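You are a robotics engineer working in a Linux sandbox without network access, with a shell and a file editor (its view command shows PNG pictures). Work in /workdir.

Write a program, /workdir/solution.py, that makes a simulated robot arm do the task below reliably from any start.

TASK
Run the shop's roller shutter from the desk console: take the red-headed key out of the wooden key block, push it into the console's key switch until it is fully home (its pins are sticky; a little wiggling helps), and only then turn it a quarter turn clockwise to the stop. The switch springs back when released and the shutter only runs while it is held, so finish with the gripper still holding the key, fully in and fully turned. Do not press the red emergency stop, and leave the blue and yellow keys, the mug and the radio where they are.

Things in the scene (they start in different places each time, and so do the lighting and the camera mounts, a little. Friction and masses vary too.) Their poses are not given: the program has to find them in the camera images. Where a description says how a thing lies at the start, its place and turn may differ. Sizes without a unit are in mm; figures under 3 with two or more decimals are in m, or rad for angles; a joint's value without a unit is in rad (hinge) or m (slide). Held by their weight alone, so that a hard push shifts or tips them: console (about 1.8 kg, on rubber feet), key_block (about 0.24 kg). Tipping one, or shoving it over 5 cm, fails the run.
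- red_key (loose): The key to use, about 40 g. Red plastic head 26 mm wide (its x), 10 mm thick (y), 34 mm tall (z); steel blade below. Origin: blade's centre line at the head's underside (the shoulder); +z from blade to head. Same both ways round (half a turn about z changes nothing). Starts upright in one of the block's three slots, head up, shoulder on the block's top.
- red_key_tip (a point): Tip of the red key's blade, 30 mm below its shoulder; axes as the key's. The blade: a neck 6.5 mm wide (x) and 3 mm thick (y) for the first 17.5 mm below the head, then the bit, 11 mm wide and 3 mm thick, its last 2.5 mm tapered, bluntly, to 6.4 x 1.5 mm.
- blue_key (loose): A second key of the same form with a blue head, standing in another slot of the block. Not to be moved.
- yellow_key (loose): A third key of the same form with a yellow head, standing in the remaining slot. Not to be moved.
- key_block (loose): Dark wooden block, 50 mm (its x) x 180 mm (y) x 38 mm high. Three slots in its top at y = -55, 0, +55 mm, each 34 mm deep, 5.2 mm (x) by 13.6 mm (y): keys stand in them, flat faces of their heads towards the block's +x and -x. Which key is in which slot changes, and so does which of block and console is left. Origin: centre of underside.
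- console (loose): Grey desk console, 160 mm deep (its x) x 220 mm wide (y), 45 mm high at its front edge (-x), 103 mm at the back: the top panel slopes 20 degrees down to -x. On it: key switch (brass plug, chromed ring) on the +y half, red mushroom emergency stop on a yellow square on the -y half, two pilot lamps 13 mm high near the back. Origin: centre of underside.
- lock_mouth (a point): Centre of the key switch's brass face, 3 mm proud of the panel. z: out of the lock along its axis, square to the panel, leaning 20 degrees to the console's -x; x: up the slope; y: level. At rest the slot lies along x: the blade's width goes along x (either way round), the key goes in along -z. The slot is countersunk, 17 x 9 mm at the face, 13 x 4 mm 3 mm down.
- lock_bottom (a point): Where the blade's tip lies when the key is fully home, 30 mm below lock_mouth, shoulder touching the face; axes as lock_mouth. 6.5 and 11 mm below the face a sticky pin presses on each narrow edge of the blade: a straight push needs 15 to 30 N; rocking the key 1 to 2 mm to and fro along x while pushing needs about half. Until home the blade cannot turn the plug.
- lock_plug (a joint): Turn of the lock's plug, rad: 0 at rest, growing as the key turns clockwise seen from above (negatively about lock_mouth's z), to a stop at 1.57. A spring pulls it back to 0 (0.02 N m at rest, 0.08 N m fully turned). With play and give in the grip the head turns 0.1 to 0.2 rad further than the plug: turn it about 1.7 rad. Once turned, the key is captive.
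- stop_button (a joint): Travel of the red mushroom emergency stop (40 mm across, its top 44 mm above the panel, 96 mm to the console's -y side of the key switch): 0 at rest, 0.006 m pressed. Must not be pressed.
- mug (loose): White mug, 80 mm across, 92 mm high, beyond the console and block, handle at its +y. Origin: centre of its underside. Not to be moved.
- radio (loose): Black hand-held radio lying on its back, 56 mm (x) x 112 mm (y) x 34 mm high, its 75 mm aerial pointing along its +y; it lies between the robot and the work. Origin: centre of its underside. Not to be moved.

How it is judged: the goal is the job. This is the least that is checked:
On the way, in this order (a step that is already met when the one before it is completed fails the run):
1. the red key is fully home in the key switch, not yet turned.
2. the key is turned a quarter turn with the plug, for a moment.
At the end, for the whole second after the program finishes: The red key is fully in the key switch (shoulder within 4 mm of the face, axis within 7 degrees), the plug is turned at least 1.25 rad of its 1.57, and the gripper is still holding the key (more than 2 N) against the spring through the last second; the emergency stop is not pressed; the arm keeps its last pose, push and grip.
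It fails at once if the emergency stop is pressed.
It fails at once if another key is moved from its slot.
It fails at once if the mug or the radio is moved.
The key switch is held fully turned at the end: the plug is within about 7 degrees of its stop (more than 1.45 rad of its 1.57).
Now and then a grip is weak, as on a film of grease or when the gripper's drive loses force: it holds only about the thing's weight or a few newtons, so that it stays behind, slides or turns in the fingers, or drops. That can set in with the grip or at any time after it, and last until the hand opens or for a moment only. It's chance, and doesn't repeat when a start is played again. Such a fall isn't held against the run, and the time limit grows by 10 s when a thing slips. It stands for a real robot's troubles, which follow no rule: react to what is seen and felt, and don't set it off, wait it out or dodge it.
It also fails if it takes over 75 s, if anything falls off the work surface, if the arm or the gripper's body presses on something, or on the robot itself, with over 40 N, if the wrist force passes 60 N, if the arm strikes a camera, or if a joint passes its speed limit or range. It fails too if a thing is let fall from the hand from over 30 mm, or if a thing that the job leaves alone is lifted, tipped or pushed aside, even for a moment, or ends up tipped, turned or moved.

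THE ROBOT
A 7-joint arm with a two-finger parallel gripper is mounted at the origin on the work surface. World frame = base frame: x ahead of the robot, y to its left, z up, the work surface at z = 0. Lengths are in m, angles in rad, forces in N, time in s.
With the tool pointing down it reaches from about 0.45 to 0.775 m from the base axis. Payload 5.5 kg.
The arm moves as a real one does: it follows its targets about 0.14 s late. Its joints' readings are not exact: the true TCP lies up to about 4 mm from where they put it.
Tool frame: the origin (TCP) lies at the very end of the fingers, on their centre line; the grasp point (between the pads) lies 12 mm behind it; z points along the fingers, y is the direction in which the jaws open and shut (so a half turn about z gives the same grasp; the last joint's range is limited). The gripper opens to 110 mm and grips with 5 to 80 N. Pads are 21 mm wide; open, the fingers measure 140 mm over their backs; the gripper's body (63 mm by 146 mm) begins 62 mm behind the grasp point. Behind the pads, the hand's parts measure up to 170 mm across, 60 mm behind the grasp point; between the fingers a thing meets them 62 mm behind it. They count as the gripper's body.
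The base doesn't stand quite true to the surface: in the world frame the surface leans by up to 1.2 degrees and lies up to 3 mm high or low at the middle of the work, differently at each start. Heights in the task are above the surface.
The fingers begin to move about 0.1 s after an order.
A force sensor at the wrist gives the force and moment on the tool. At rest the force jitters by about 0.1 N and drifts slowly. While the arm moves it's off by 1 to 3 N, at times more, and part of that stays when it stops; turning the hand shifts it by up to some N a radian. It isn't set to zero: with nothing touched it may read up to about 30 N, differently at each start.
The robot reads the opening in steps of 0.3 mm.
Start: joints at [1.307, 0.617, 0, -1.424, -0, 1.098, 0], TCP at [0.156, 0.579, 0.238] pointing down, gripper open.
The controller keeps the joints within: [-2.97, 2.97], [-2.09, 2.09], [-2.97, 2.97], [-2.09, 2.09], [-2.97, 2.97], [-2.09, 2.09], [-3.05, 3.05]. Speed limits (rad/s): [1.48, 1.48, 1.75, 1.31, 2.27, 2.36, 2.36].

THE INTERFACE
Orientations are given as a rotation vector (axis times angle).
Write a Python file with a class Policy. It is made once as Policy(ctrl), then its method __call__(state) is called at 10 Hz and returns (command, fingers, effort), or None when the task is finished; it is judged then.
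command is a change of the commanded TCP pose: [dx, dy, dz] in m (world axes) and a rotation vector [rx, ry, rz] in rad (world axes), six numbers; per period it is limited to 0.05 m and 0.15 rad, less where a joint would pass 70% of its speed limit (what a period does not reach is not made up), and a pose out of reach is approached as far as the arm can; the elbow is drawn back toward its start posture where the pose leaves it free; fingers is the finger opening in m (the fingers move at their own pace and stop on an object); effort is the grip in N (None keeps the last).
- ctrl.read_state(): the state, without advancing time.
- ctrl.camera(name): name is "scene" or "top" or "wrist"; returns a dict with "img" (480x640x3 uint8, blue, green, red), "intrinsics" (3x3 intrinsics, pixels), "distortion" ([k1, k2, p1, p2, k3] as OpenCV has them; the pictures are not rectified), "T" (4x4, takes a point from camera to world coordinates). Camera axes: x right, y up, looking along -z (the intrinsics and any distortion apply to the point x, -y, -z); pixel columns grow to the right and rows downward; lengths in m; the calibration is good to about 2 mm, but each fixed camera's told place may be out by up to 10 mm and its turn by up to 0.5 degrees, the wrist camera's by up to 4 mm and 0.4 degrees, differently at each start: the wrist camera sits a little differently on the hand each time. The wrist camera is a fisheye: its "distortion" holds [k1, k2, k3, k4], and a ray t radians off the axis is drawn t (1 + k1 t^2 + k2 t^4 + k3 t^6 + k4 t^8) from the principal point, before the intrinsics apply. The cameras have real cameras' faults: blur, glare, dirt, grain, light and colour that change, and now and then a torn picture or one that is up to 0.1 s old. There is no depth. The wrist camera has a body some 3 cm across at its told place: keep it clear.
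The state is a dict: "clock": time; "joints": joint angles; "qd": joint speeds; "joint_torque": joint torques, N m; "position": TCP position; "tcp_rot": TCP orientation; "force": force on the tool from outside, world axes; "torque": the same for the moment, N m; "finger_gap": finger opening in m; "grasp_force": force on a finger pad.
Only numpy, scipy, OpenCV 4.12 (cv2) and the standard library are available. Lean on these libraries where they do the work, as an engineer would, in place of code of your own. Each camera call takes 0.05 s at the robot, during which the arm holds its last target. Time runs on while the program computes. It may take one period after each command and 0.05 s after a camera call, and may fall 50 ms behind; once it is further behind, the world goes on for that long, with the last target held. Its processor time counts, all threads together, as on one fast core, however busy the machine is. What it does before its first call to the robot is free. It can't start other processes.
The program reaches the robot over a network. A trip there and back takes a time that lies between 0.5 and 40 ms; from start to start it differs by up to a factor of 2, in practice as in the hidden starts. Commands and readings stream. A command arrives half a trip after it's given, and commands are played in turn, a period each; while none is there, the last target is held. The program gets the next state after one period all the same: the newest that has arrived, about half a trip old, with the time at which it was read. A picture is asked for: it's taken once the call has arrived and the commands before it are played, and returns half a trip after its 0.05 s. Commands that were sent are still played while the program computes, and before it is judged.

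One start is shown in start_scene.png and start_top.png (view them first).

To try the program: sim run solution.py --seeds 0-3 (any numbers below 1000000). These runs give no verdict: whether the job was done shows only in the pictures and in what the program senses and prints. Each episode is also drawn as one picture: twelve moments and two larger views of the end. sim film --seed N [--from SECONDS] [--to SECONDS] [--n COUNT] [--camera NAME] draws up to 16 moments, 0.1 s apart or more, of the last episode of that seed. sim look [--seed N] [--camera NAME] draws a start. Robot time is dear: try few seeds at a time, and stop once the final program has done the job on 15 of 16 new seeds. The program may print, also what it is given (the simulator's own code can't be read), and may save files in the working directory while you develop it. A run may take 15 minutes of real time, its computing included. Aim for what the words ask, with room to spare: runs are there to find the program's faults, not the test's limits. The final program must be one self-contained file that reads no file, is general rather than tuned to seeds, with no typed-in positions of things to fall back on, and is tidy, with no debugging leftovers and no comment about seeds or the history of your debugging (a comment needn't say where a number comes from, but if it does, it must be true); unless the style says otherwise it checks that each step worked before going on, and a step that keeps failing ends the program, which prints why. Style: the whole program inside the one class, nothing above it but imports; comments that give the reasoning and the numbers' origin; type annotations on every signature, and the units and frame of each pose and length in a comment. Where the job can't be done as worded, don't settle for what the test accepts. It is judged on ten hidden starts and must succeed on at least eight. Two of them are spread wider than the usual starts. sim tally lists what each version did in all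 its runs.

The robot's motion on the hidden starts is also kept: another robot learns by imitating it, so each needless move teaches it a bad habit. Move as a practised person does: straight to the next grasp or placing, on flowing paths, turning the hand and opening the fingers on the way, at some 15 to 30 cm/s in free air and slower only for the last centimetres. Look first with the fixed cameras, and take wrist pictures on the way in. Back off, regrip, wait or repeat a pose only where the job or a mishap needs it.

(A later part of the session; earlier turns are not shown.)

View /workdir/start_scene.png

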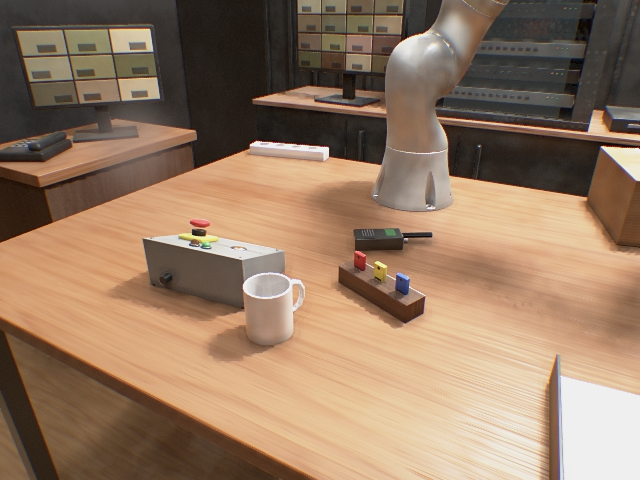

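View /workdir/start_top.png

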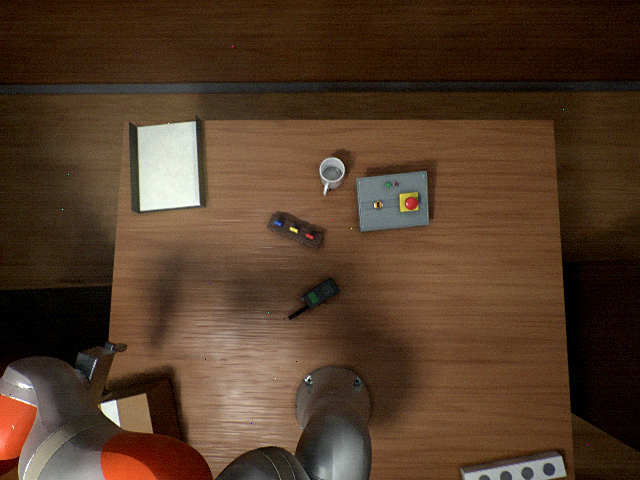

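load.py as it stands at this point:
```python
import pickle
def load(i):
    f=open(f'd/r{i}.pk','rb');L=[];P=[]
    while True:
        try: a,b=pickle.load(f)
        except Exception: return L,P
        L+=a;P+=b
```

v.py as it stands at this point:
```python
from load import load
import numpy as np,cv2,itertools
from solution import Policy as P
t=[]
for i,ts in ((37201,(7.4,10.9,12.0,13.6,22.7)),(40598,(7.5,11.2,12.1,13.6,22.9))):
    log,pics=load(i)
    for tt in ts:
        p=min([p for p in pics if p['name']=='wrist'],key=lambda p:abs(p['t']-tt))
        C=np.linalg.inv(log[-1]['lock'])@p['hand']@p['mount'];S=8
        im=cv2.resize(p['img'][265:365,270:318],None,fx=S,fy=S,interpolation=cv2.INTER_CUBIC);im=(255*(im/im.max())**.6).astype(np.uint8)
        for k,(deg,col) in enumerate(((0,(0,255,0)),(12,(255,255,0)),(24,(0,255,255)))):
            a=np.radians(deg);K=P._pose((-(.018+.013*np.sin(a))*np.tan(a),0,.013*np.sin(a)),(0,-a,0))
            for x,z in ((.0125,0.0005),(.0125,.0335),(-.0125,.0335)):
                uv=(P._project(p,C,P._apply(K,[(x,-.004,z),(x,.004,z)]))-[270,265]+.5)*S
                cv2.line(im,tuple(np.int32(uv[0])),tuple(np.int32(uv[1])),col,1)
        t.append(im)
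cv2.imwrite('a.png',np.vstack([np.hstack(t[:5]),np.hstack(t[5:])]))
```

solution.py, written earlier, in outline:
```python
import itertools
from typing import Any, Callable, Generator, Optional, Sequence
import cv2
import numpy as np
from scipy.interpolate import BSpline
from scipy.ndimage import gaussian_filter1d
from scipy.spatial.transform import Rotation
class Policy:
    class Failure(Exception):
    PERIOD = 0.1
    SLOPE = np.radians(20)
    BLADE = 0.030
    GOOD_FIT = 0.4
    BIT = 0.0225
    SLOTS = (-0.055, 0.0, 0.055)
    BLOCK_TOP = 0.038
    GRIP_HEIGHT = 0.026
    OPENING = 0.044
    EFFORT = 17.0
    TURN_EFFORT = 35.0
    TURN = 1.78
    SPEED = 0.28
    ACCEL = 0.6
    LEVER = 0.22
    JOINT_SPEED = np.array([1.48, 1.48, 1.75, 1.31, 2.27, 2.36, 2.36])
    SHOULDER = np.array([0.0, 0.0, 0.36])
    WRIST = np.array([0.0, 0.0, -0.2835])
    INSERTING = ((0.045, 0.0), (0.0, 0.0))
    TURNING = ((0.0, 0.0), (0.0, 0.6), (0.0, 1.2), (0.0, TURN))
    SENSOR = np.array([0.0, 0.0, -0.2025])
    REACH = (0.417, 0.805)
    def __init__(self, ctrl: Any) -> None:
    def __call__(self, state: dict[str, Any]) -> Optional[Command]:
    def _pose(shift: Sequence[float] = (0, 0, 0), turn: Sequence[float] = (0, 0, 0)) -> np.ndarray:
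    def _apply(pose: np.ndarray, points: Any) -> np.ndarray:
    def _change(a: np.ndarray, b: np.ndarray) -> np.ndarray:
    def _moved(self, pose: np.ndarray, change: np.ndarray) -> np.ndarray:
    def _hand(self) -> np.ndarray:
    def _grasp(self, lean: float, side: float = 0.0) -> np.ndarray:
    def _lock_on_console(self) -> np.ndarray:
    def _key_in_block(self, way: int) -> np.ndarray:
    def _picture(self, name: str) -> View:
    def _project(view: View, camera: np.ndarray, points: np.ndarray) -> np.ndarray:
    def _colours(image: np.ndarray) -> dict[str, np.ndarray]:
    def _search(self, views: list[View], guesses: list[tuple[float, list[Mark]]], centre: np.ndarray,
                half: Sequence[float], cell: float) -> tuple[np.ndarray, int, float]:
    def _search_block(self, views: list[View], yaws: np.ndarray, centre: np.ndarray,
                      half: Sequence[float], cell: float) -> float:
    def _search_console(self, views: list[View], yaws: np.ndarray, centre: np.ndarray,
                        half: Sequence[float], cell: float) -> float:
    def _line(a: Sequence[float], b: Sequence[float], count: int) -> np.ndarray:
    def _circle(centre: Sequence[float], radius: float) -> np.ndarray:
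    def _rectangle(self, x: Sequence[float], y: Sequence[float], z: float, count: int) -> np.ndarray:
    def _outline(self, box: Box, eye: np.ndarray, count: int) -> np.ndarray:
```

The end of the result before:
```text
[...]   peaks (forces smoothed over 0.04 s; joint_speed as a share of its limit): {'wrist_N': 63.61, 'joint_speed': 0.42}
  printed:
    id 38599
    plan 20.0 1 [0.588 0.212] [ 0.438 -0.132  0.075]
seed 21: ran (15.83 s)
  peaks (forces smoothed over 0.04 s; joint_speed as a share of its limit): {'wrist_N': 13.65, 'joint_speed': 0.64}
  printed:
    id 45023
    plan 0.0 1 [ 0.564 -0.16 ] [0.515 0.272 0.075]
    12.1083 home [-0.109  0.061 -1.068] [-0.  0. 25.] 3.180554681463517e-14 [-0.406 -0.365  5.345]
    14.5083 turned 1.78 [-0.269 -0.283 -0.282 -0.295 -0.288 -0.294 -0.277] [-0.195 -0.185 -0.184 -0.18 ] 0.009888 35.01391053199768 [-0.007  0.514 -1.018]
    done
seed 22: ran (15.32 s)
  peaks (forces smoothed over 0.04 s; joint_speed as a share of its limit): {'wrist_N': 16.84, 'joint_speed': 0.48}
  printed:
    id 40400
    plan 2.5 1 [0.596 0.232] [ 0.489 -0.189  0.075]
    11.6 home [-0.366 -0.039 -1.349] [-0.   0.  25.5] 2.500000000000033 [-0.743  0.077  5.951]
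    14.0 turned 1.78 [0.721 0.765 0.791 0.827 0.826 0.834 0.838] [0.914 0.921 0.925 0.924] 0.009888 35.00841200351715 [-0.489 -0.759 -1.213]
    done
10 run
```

```bash
cd /workdir; python3 show.py 38599 4.5 12 | cut -c1-160|awk 'NR>30||NR%4==0'; ls -t pics | head -12
```

View /workdir/a.png

```text
4.83 _carry/_follow cmd [169.2 305.0 -81.2] at [163.8 304.9 -95.9] -2.17 F [12.8 -3.3 -3.4] M [ 44.0  22.9   3.2] g 9.9 17.0 q4 -1.42
5.23 _carry/_follow cmd [195.2 305.1 -10.2] at [175.5 304.8 -63.9] -2.17 F [12.6 -2.5 -2.7] M [ 45.4  21.8   3.3] g 9.9 17.0 q4 -1.42
5.63 _carry/_follow cmd [ 183.3  263.4   52.4] at [ 202.0  298.7   22.1] -2.02 F [15.4 -1.2  0.3] M [ 50.2   4.9   3.1] g 9.9 17.0 q4 -1.40
6.03 _carry/_follow cmd [ 146.2  206.9   73.8] at [ 169.6  242.0   61.3] -1.55 F [12.1 -3.2 -2.0] M [ 36.0   0.3 -14.1] g 9.9 17.0 q4 -1.53
6.43 _carry/_follow cmd [ 108.5  150.4   89.7] at [ 133.0  186.6   79.8] -1.01 F [13.5 -3.2 -1.4] M [ 24.0 -15.5 -25.8] g 9.9 17.0 q4 -1.66
6.83 _carry/_follow cmd [  61.9   83.5  104.6] at [  92.8  127.0   95.3] -0.46 F [14.2 -2.0 -2.5] M [  6.7 -22.0 -32.6] g 9.9 17.0 q4 -1.80
7.23 _carry/_follow cmd [   9.0   12.0  106.0] at [  40.9   53.8  108.2] -0.06 F [15.9 -2.2 -2.7] M [-10.9 -14.4 -31.2] g 9.9 3.1 q4 -1.96
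7.53 _carry/_follow cmd [-0.0 -0.0 90.0] at [   6.6    8.4  102.1] -0.00 F [14.1 -5.5 -2.6] M [-19.0  -7.2 -27.6] g 9.9 17.0 q4 -2.03
7.63 _work_lock/_close_in cmd [ 0.0 -2.3 75.4] at [ 1.6 -5.2 89.4] 0.02 F [14.0 -5.1 -5.0] M [-15.8 -16.1 -28.3] g 9.9 17.0 q4 -2.03
7.82 _work_lock/_close_in cmd [ 0.1 -0.7 66.5] at [-0.3 -7.3 84.5] 0.02 F [14.7 -4.2 -1.1] M [-16.7 -13.2 -28.5] g 9.9 17.0 q4 -2.04
7.92 _work_lock/_close_in cmd [ 0.1 -0.2 57.8] at [-0.0 -4.6 79.2] 0.01 F [13.9 -2.7 -1.8] M [ -6.7 -15.8 -31.7] g 9.9 17.0 q4 -2.04
8.02 _work_lock/_close_in cmd [13.9 -5.9 43.3] at [-5.3 -2.0 68.8] 0.01 F [14.3 -2.5 -2.4] M [ -5.8 -16.7 -31.7] g 9.9 17.0 q4 -2.04
8.20 _work_lock/_close_in cmd [20.4 -8.1 36.8] at [-4.6 -0.4 56.3] 0.00 F [14.5 -2.5 -2.3] M [ -2.8  -2.8 -33.4] g 9.9 17.0 q4 -2.04
8.30 _work_lock/_close_in cmd [22.7 -8.8 33.3] at [ 6.0 -2.7 47.9] 0.00 F [14.1 -4.3 -2.1] M [ -7.2  -7.1 -31.0] g 9.9 17.0 q4 -2.06
8.40 _work_lock/_close_in cmd [22.5 -8.5 29.5] at [14.8 -5.6 39.6] -0.00 F [14.5 -3.2 -2.9] M [-10.8  -0.4 -31.6] g 9.9 17.0 q4 -2.07
8.57 _work_lock/_close_in cmd [22.7 -8.6 26.7] at [21.1 -8.1 33.1] -0.00 F [14.1 -3.8 -2.6] M [ -8.1   8.9 -32.1] g 9.9 17.0 q4 -2.08
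8.68 _work_lock/_close_in cmd [22.6 -8.6 24.0] at [22.1 -8.3 30.9] -0.00 F [14.2 -3.7 -2.6] M [ -7.3   9.7 -32.2] g 9.9 17.0 q4 -2.08
8.78 _work_lock/_close_in cmd [22.4 -8.5 21.3] at [22.5 -8.5 28.2] -0.00 F [14.1 -3.7 -2.6] M [ -7.7  10.3 -32.2] g 9.9 17.0 q4 -2.08
8.88 _work_lock/_close_in cmd [22.1 -8.3 18.7] at [22.6 -8.6 25.5] -0.00 F [14.1 -3.5 -2.1] M [ -7.1  10.9 -32.1] g 9.9 17.0 q4 -2.08
8.97 _work_lock/_close_in cmd [21.7 -8.2 16.1] at [22.5 -8.6 23.0] -0.00 F [12.1 -3.3 33.5] M [  1.0 170.2 -33.4] g 9.9 17.0 q4 -2.08
9.07 _work_lock/_close_in cmd [21.2 -8.0 13.6] at [22.3 -8.5 20.5] -0.00 F [12.2 -3.3 30.2] M [-11.4 158.8 -31.8] g 9.9 17.0 q4 -2.08
9.18 _work_lock/_close_in cmd [20.7 -7.8 11.0] at [22.0 -8.5 17.9] 0.00 F [11.6 -4.6 30.3] M [-37.1 159.7 -28.1] g 9.9 17.0 q4 -2.08
9.28 _work_lock/_close_in cmd [20.1 -7.5  8.5] at [21.5 -8.4 15.3] 0.00 F [12.2 -5.7 30.4] M [-70.6 163.4 -24.5] g 9.9 17.0 q4 -2.08
9.38 _work_lock/_close_in cmd [19.5 -7.3  6.0] at [21.0 -8.3 12.7] 0.00 F [11.8 -7.4 30.7] M [-99.0 169.1 -22.5] g 9.9 17.0 q4 -2.08
9.47 _work_lock/_close_in cmd [18.9 -7.1  3.5] at [20.4 -8.1 10.2] 0.00 F [13.7 -5.2 27.5] M [ 18.3 116.5 -34.8] g 9.9 17.0 q4 -2.08
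9.57 _work_lock/_close_in cmd [18.2 -6.8  0.9] at [19.8 -7.7  7.6] 0.00 F [11.3 -6.0 28.4] M [-61.0 162.4 -25.8] g 9.9 17.0 q4 -2.08
9.68 _work_lock/_close_in cmd [17.6 -6.5 -1.6] at [19.1 -7.3  5.1] 0.00 F [11.3 -2.9 26.6] M [  8.5 152.6 -33.7] g 9.9 17.0 q4 -2.08
9.78 _work_lock/_close_in cmd [16.9 -6.3 -4.1] at [18.4 -7.0  2.5] 0.00 F [11.0 -2.8 24.3] M [  8.9 143.9 -34.1] g 9.9 17.0 q4 -2.08
9.88 _work_lock/_close_in cmd [16.2 -6.0 -6.6] at [17.8 -6.7  0.0] 0.00 F [11.3 -4.0 20.6] M [ -7.0 131.1 -31.8] g 9.9 17.0 q4 -2.08
9.97 _work_lock/_close_in cmd [15.5 -5.7 -9.0] at [17.0 -6.4 -2.5] 0.00 F [10.5 -3.3 17.7] M [ -9.8 121.7 -31.6] g 9.9 17.0 q4 -2.08
10.07 _work_lock/_close_in cmd [ 14.7  -5.4 -11.5] at [16.4 -6.1 -5.0] 0.00 F [11.2 -3.5 14.5] M [-10.7 106.3 -32.2] g 9.9 17.0 q4 -2.08
10.18 _work_lock/_close_in cmd [ 14.0  -5.1 -14.0] at [15.7 -5.9 -7.6] 0.00 F [11.3 -3.6 11.8] M [-10.5  88.4 -31.5] g 9.9 17.0 q4 -2.08
10.28 _work_lock/_close_in cmd [ 13.2  -4.8 -16.5] at [ 15.0  -5.6 -10.1] 0.00 F [12.4 -3.8 10.0] M [-11.9  75.8 -31.8] g 9.9 17.0 q4 -2.08
10.38 _work_lock/_close_in cmd [ 12.5  -4.5 -18.9] at [ 14.3  -5.3 -12.6] 0.00 F [13.0 -4.3  8.6] M [-10.0  62.1 -31.8] g 9.9 17.0 q4 -2.08
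10.47 _work_lock/_close_in cmd [ 11.7  -4.2 -21.4] at [ 13.6  -5.0 -15.1] 0.00 F [12.6 -4.0  7.3] M [-11.5  54.3 -31.6] g 9.9 17.0 q4 -2.08
10.57 _work_lock/_close_in cmd [ 10.9  -3.9 -23.9] at [ 12.8  -4.7 -17.5] 0.00 F [13.1 -3.7  6.4] M [-12.0  49.1 -31.8] g 9.9 17.0 q4 -2.08
10.68 _work_lock/_close_in cmd [ 10.0  -3.6 -26.3] at [ 12.1  -4.4 -20.0] 0.00 F [16.3 -3.8 33.1] M [  7.3  58.9 -32.4] g 9.9 31.6 q4 -2.08
t 0.00 q 0.89 [ 1.5  0.6  1.1] [ 0.2  0.1 -0.1]
t 3.17 q 0.84 [ 1.7  0.7  1.2] [ 0.2  0.2 -0.2]
t 3.17 q 0.73 [ 593.3  217.0    1.8] [35.8 -0.1 -0.7]
t 3.55 q 0.65 [ 593.4  217.3    1.9] [35.5 -0.0 -0.9]
t 7.63 q 0.73 [ 437.3 -124.5   79.6] [  1.3 -20.3  -0.5]
t 8.02 q 0.72 [ 437.4 -124.7   79.9] [  1.5 -20.4  -0.8]
t 8.40 q 0.53 [ 437.8 -125.0   80.9] [  1.3 -20.1  -0.5]
film_49_22.png
film_49_21.png
film_49_20.png
film_49_19.png
film_49_18.png
film_49_17.png
film_49_16.png
film_49_15.png
film_49_14.png
film_49_11.png
film_39_14.png
film_39_13.png
```

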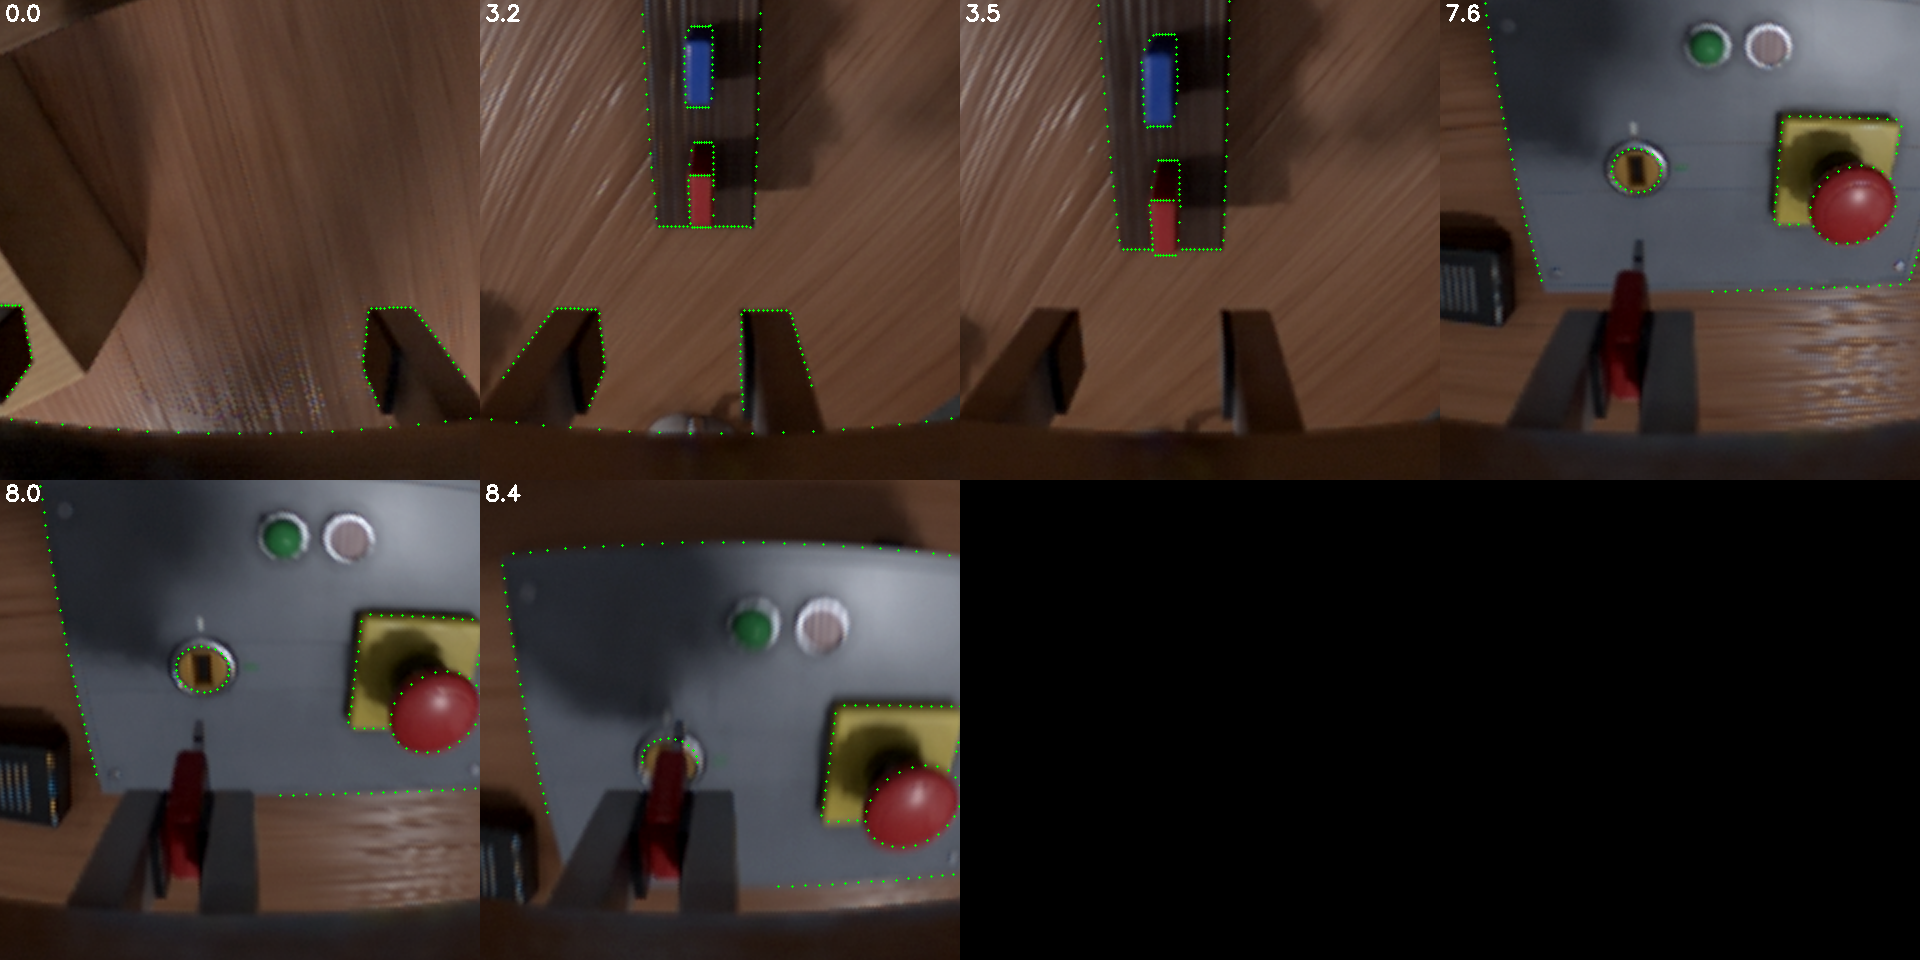

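```bash
cd /workdir; cat > v.py <<'E'
from load import load
import numpy as np,cv2,glob
from solution import Policy as P
rows=[]
for i,ks in ((38599,(0,1,2)),(40598,(0,2,6)),(39663,(3,4,5)),(40400,(0,2,3)),(39187,(0,2,3)),(43163,(0,2,4)),(40116,(0,2,3))):
    log,pics=load(i);W=[p for p in pics if p['name']=='wrist' and p['gap']<.012]
    for k in ks:
        p=W[min(k,len(W)-1)]
        C=p['mount'];e=C[:3,3];th=np.radians(np.arange(5,48,.1))
        Y=np.arange(-.012,.0121,.0004)
        pts=np.stack(np.broadcast_arrays(e[0]+.145*np.sin(th)[None],Y[:,None],e[2]+.145*np.cos(th)[None]),-1)
        im=cv2.remap(p['img'],P._project(p,C,pts).astype(np.float32),None,cv2.INTER_LINEAR)
        b,g,r=im[25:38].astype(float).mean(0).T
        pl=np.zeros((81,len(th),3),np.uint8)
        for off,col in((25,(255,255,255)),(6,(0,255,255))):
            red=(r-g-1.5*np.maximum(g-b,0))/(r+off)
            cv2.polylines(pl,[np.int32(np.c_[np.arange(len(th)),70-red*70])],False,col)
        K=np.linalg.inv(W[0]['grip']);c=P._apply(K,[(.013,0,0),(.013,0,.034),(-.013,0,.034),(.003,0,-.03)])-e
        for a in np.arctan2(c[:,0],c[:,2]): x=int((np.degrees(a)-5)*10);cv2.line(pl,(x,0),(x,80),(0,255,0))
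        rows.append(cv2.resize(np.vstack([im,pl]),None,fx=1.5,fy=1.5))
cv2.imwrite('a.png',np.vstack([np.hstack(rows[i:i+3]) for i in range(0,len(rows),3)]))
E
python3 v.py
```

View /workdir/a.png

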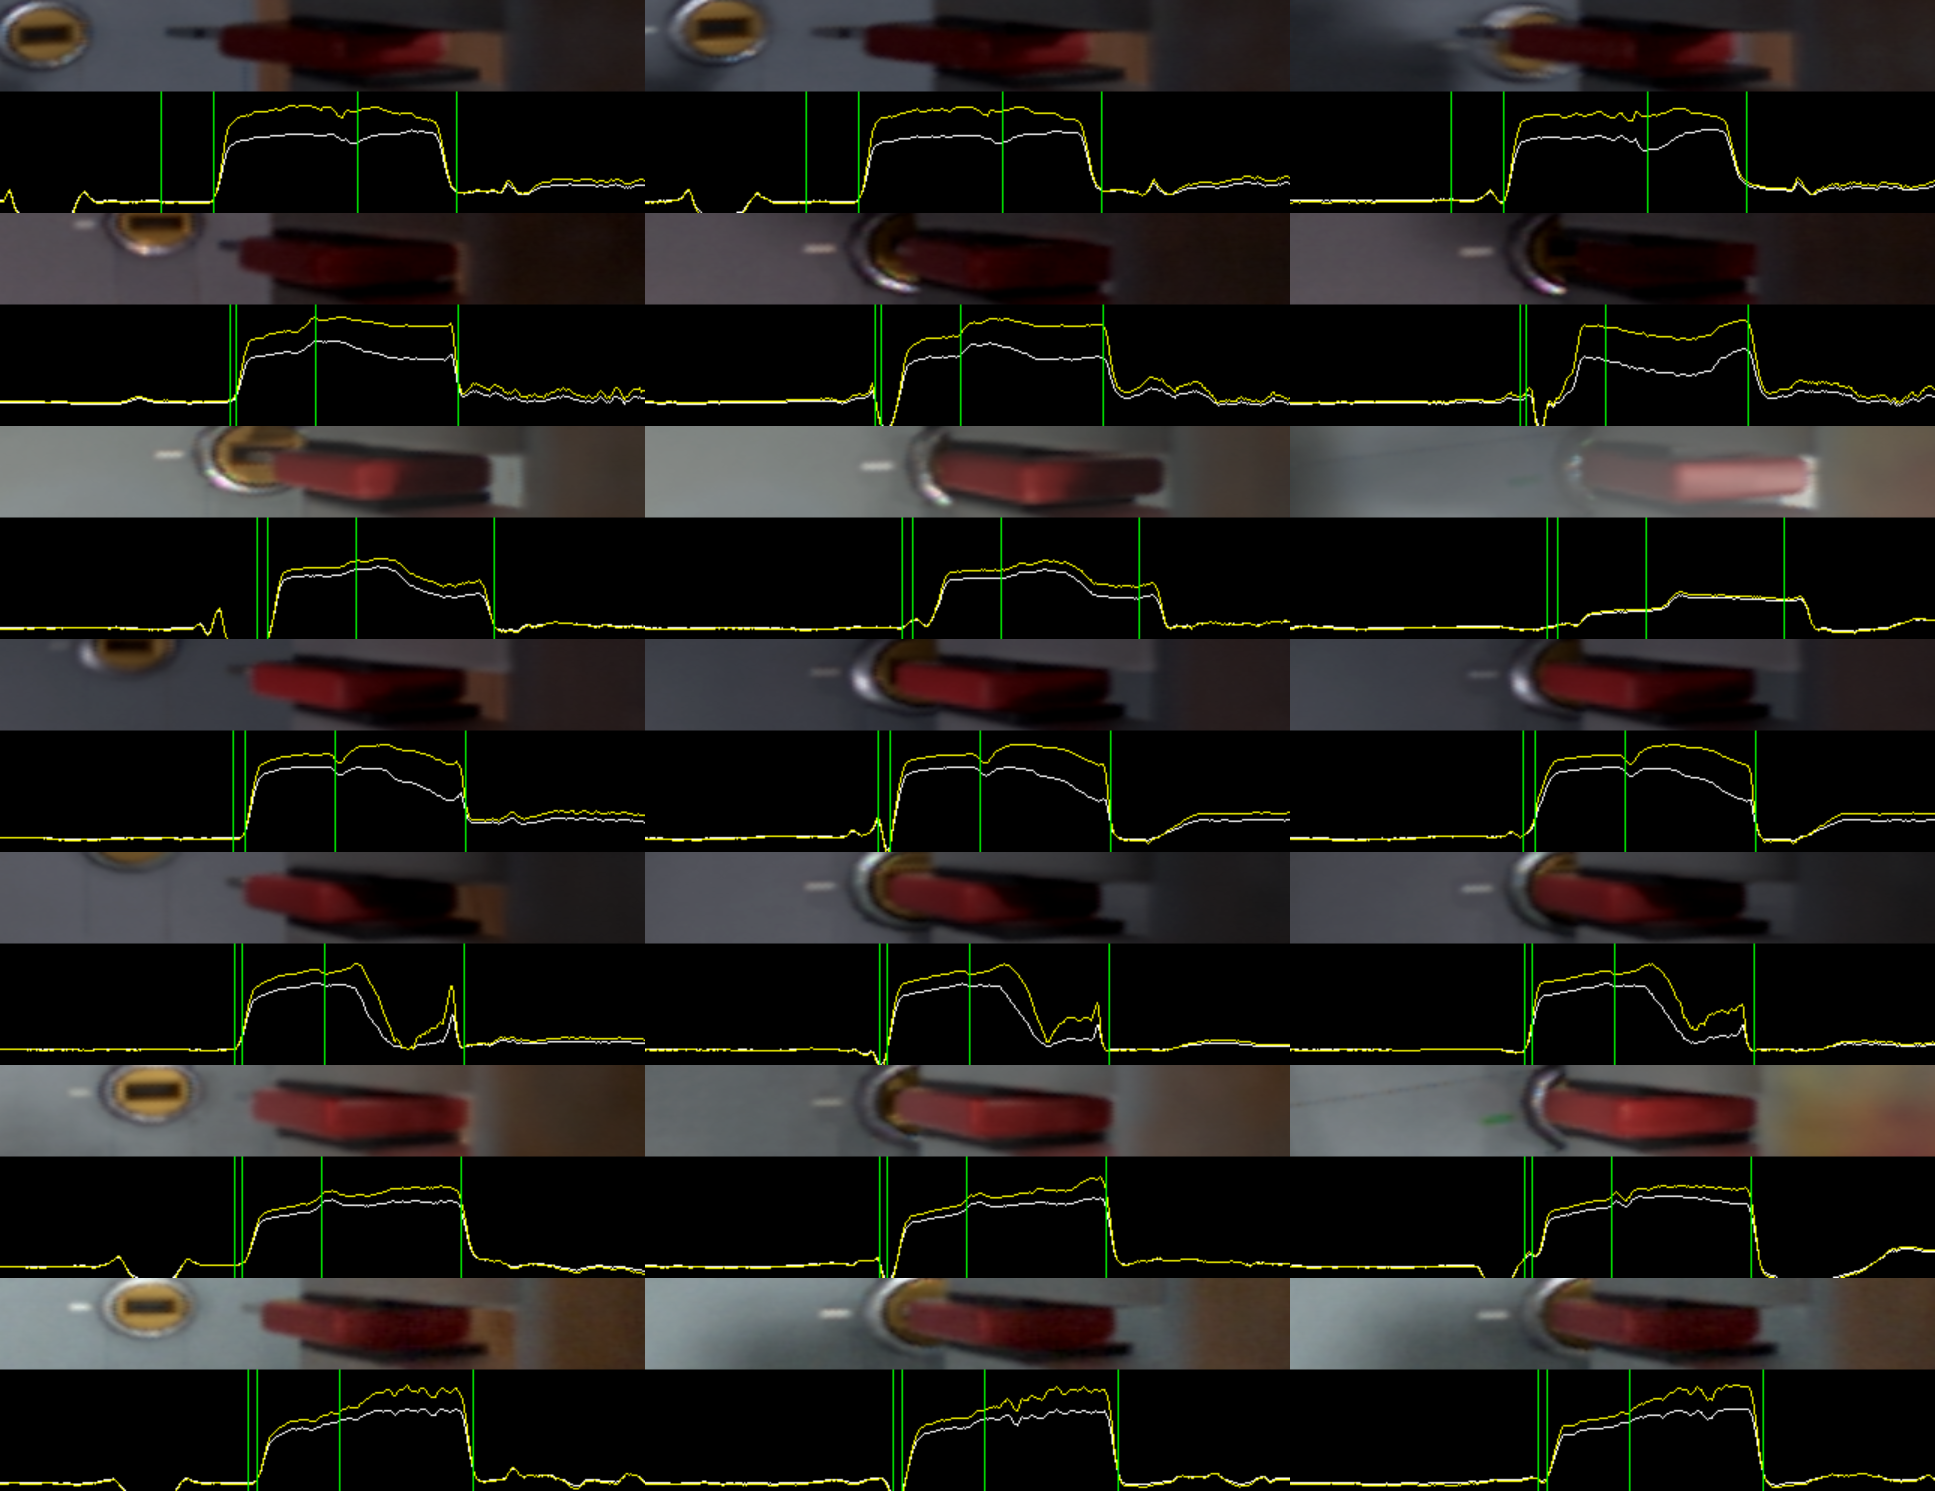

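```bash
cd /workdir; cat > v.py <<'E'
from load import load
import numpy as np,cv2,glob,itertools
from scipy.ndimage import gaussian_filter1d
from solution import Policy as P
np.set_printoptions(precision=2,suppress=True,linewidth=200)
for f in sorted(glob.glob('d/r*.pk')):
    log,pics=load(f[3:-3]);W=[p for p in pics if p['name']=='wrist' and p['gap']<.012 and p.get('fits')]
    if not W: continue
    p=W[0];eye=p['mount'][:3,3];a=np.radians(np.arange(0,48,.1))
    fan=np.stack(np.broadcast_arrays(eye[0]+.145*np.sin(a),np.linspace(-.002,.003,9)[:,None],eye[2]+.145*np.cos(a)),-1)
    b,g,r=cv2.remap(p['img'],P._project(p,p['mount'],fan).astype(np.float32),None,1).mean(0).T
    rise=gaussian_filter1d(np.maximum(r-g-1.5*np.maximum(g-b,0),0)/(r+12),3,order=1)
    c=np.array(list(itertools.product((-.011,.011),(-.003,.003),(.002,.032))));x,_,z=(P._apply(np.linalg.inv(p['grip']),c)-eye).T
    s=np.arctan2(x,z);rr=.002/np.hypot(x,z);lo,hi=(s-rr).min(),(s+rr).max()
    m=np.abs(a-lo)<.03;n=np.abs(a-hi)<.03
    print(f[3:-3],'lean %.0f'%np.degrees(np.arccos(-p['grip'][2,2].clip(-1,1))),np.degrees([a[m][rise[m].argmax()]-lo,a[n][rise[n].argmin()]-hi]),'%.3f %.3f'%(rise[m].max(),rise[n].min()))
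s=P.__new__(P);s.REACH=(.414,.805)
for yaw in(-25,-15,0,15,25):
  print('yaw',yaw)
  for x in(.42,.44,.46,.48,.50):
    row=''
    for y in np.arange(-.25,.26,.05):
        s.lock=s._pose((x,y,0),(0,0,np.radians(yaw)))@s._lock_on_console()
        row+=' %2d/%2d'%tuple(next((a for a in range(0,62,2) if s._lock_room(s._grasp(np.radians(a),ph),s.TURNING)>.001),99) for ph in(0,np.pi/2))
    print(x,row)
E
python3 v.py
```

```text
37201 lean 20 [-0.02 -0.07] 0.062 -0.060
38599 lean 20 [ 0.23 -0.68] 0.058 -0.055
38933 lean 0 [ 0.2  -0.24] 0.039 -0.049
39187 lean 0 [ 0.04 -0.27] 0.047 -0.045
39663 lean 0 [ 0.2  -0.11] 0.045 -0.032
39814 lean 0 [0.53 0.01] 0.036 -0.059
40116 lean 0 [ 0.25 -0.13] 0.037 -0.073
40400 lean 2 [0.09 0.11] 0.058 -0.046
40461 lean 0 [-0.06 -0.22] 0.058 -0.063
40562 lean 0 [0.43 0.23] 0.039 -0.056
40598 lean 0 [0.19 0.18] 0.046 -0.061
41026 lean 10 [ 0.26 -0.02] 0.045 -0.053
41129 lean 5 [0.02 0.18] 0.055 -0.036
41286 lean 0 [0.32 0.17] 0.043 -0.052
41321 lean 0 [0.24 0.13] 0.012 -0.028
41511 lean 0 [0.48 0.02] 0.024 -0.045
41902 lean 23 [-0.04 -0.1 ] 0.059 -0.053
41968 lean 0 [0.31 0.02] 0.055 -0.061
42912 lean 0 [ 0.02 -0.05] 0.052 -0.065
43163 lean 0 [0.47 0.54] 0.038 -0.056
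43549 lean 20 [ 0.12 -0.17] 0.047 -0.038
44017 lean 20 [0.47 0.13] 0.067 -0.067
45023 lean 0 [0.01 0.05] 0.052 -0.074
yaw -25
0.42  42/30 56/32 99/30 99/28 99/24 99/20 99/18 99/12  0/ 0  0/ 0  0/ 0
0.44  36/20 52/24 99/24 99/22 99/18 99/14 99/12 99/ 4  0/ 0  0/ 0  0/ 0
0.46   0/ 0 46/14 60/16 99/14 99/12 99/ 8 99/ 4  0/ 0  0/ 0  0/ 0  0/ 0
0.48   0/ 0  0/ 0 54/ 6 99/ 6 99/ 6 99/ 2  0/ 0  0/ 0  0/ 0  0/ 0  0/ 0
0.5   0/ 0  0/ 0  0/ 0  0/ 0  0/ 0  0/ 0  0/ 0  0/ 0  0/ 0  0/ 0  0/ 0
yaw -15
0.42  32/46 46/46 56/42 99/38 99/34 99/28 99/20 99/16 99/ 8  0/ 0  0/ 0
0.44  24/38 40/38 52/36 99/32 99/28 99/22 99/16 99/10 99/ 2  0/ 0  0/ 0
0.46  14/28 34/30 48/28 58/26 99/22 99/16 99/10 99/ 4  0/ 0  0/ 0  0/ 0
0.48   0/ 0 24/16 40/18 52/18 99/14 99/10 99/ 4  0/ 0  0/ 0  0/ 0  0/ 0
0.5   0/ 0  0/ 0  0/ 0 46/ 6 56/ 4  0/ 0  0/ 0  0/ 0  0/ 0  0/ 0  0/ 0
yaw 0
0.42  20/99 30/99 42/99 52/58 60/52 99/44 99/34 99/26 99/16 99/ 6  0/ 0
0.44  14/99 26/99 36/58 46/52 56/46 99/38 99/30 99/20 99/12 99/ 2  0/ 0
0.46   6/58 20/56 32/52 42/46 50/40 58/32 99/24 99/16 99/ 6  0/ 0  0/ 0
0.48   0/ 0 10/48 24/44 34/40 44/34 52/26 58/18 99/ 8  0/ 0  0/ 0  0/ 0
0.5   0/ 0  0/ 0 14/36 26/30 36/24 44/16 52/ 8  0/ 0  0/ 0  0/ 0  0/ 0
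yaw 15
0.42  12/99 20/99 30/99 38/99 46/99 52/99 58/54 99/42 99/32 99/18 99/ 6
0.44   6/99 16/99 24/99 34/99 40/99 48/58 54/48 58/38 60/26 99/14  0/ 0
0.46   2/99 10/99 20/99 28/99 36/99 42/54 48/44 52/32 54/20 56/ 6  0/ 0
0.48   0/ 0  4/99 14/99 22/99 28/58 36/48 40/38 44/26 46/12  0/ 0  0/ 0
0.5   0/ 0  0/ 0  6/99 14/58 22/52 28/42 32/30 36/16  0/ 0  0/ 0  0/ 0
yaw 25
0.42  10/99 20/99 24/99 30/99 38/99 44/99 50/99 54/56 56/44 58/30 56/14
0.44   4/99 14/99 20/99 26/99 32/99 38/99 44/99 48/52 50/40 50/26 48/ 8
0.46   0/ 0  8/99 14/99 20/99 28/99 32/99 38/58 40/48 42/34 42/18  0/ 0
0.48   0/ 0  2/99  8/99 16/99 22/99 26/99 30/54 34/42 34/28 32/ 6  0/ 0
0.5   0/ 0  0/ 0  2/99  8/99 14/99 18/60 22/48 24/36 22/16  0/ 0  0/ 0
```

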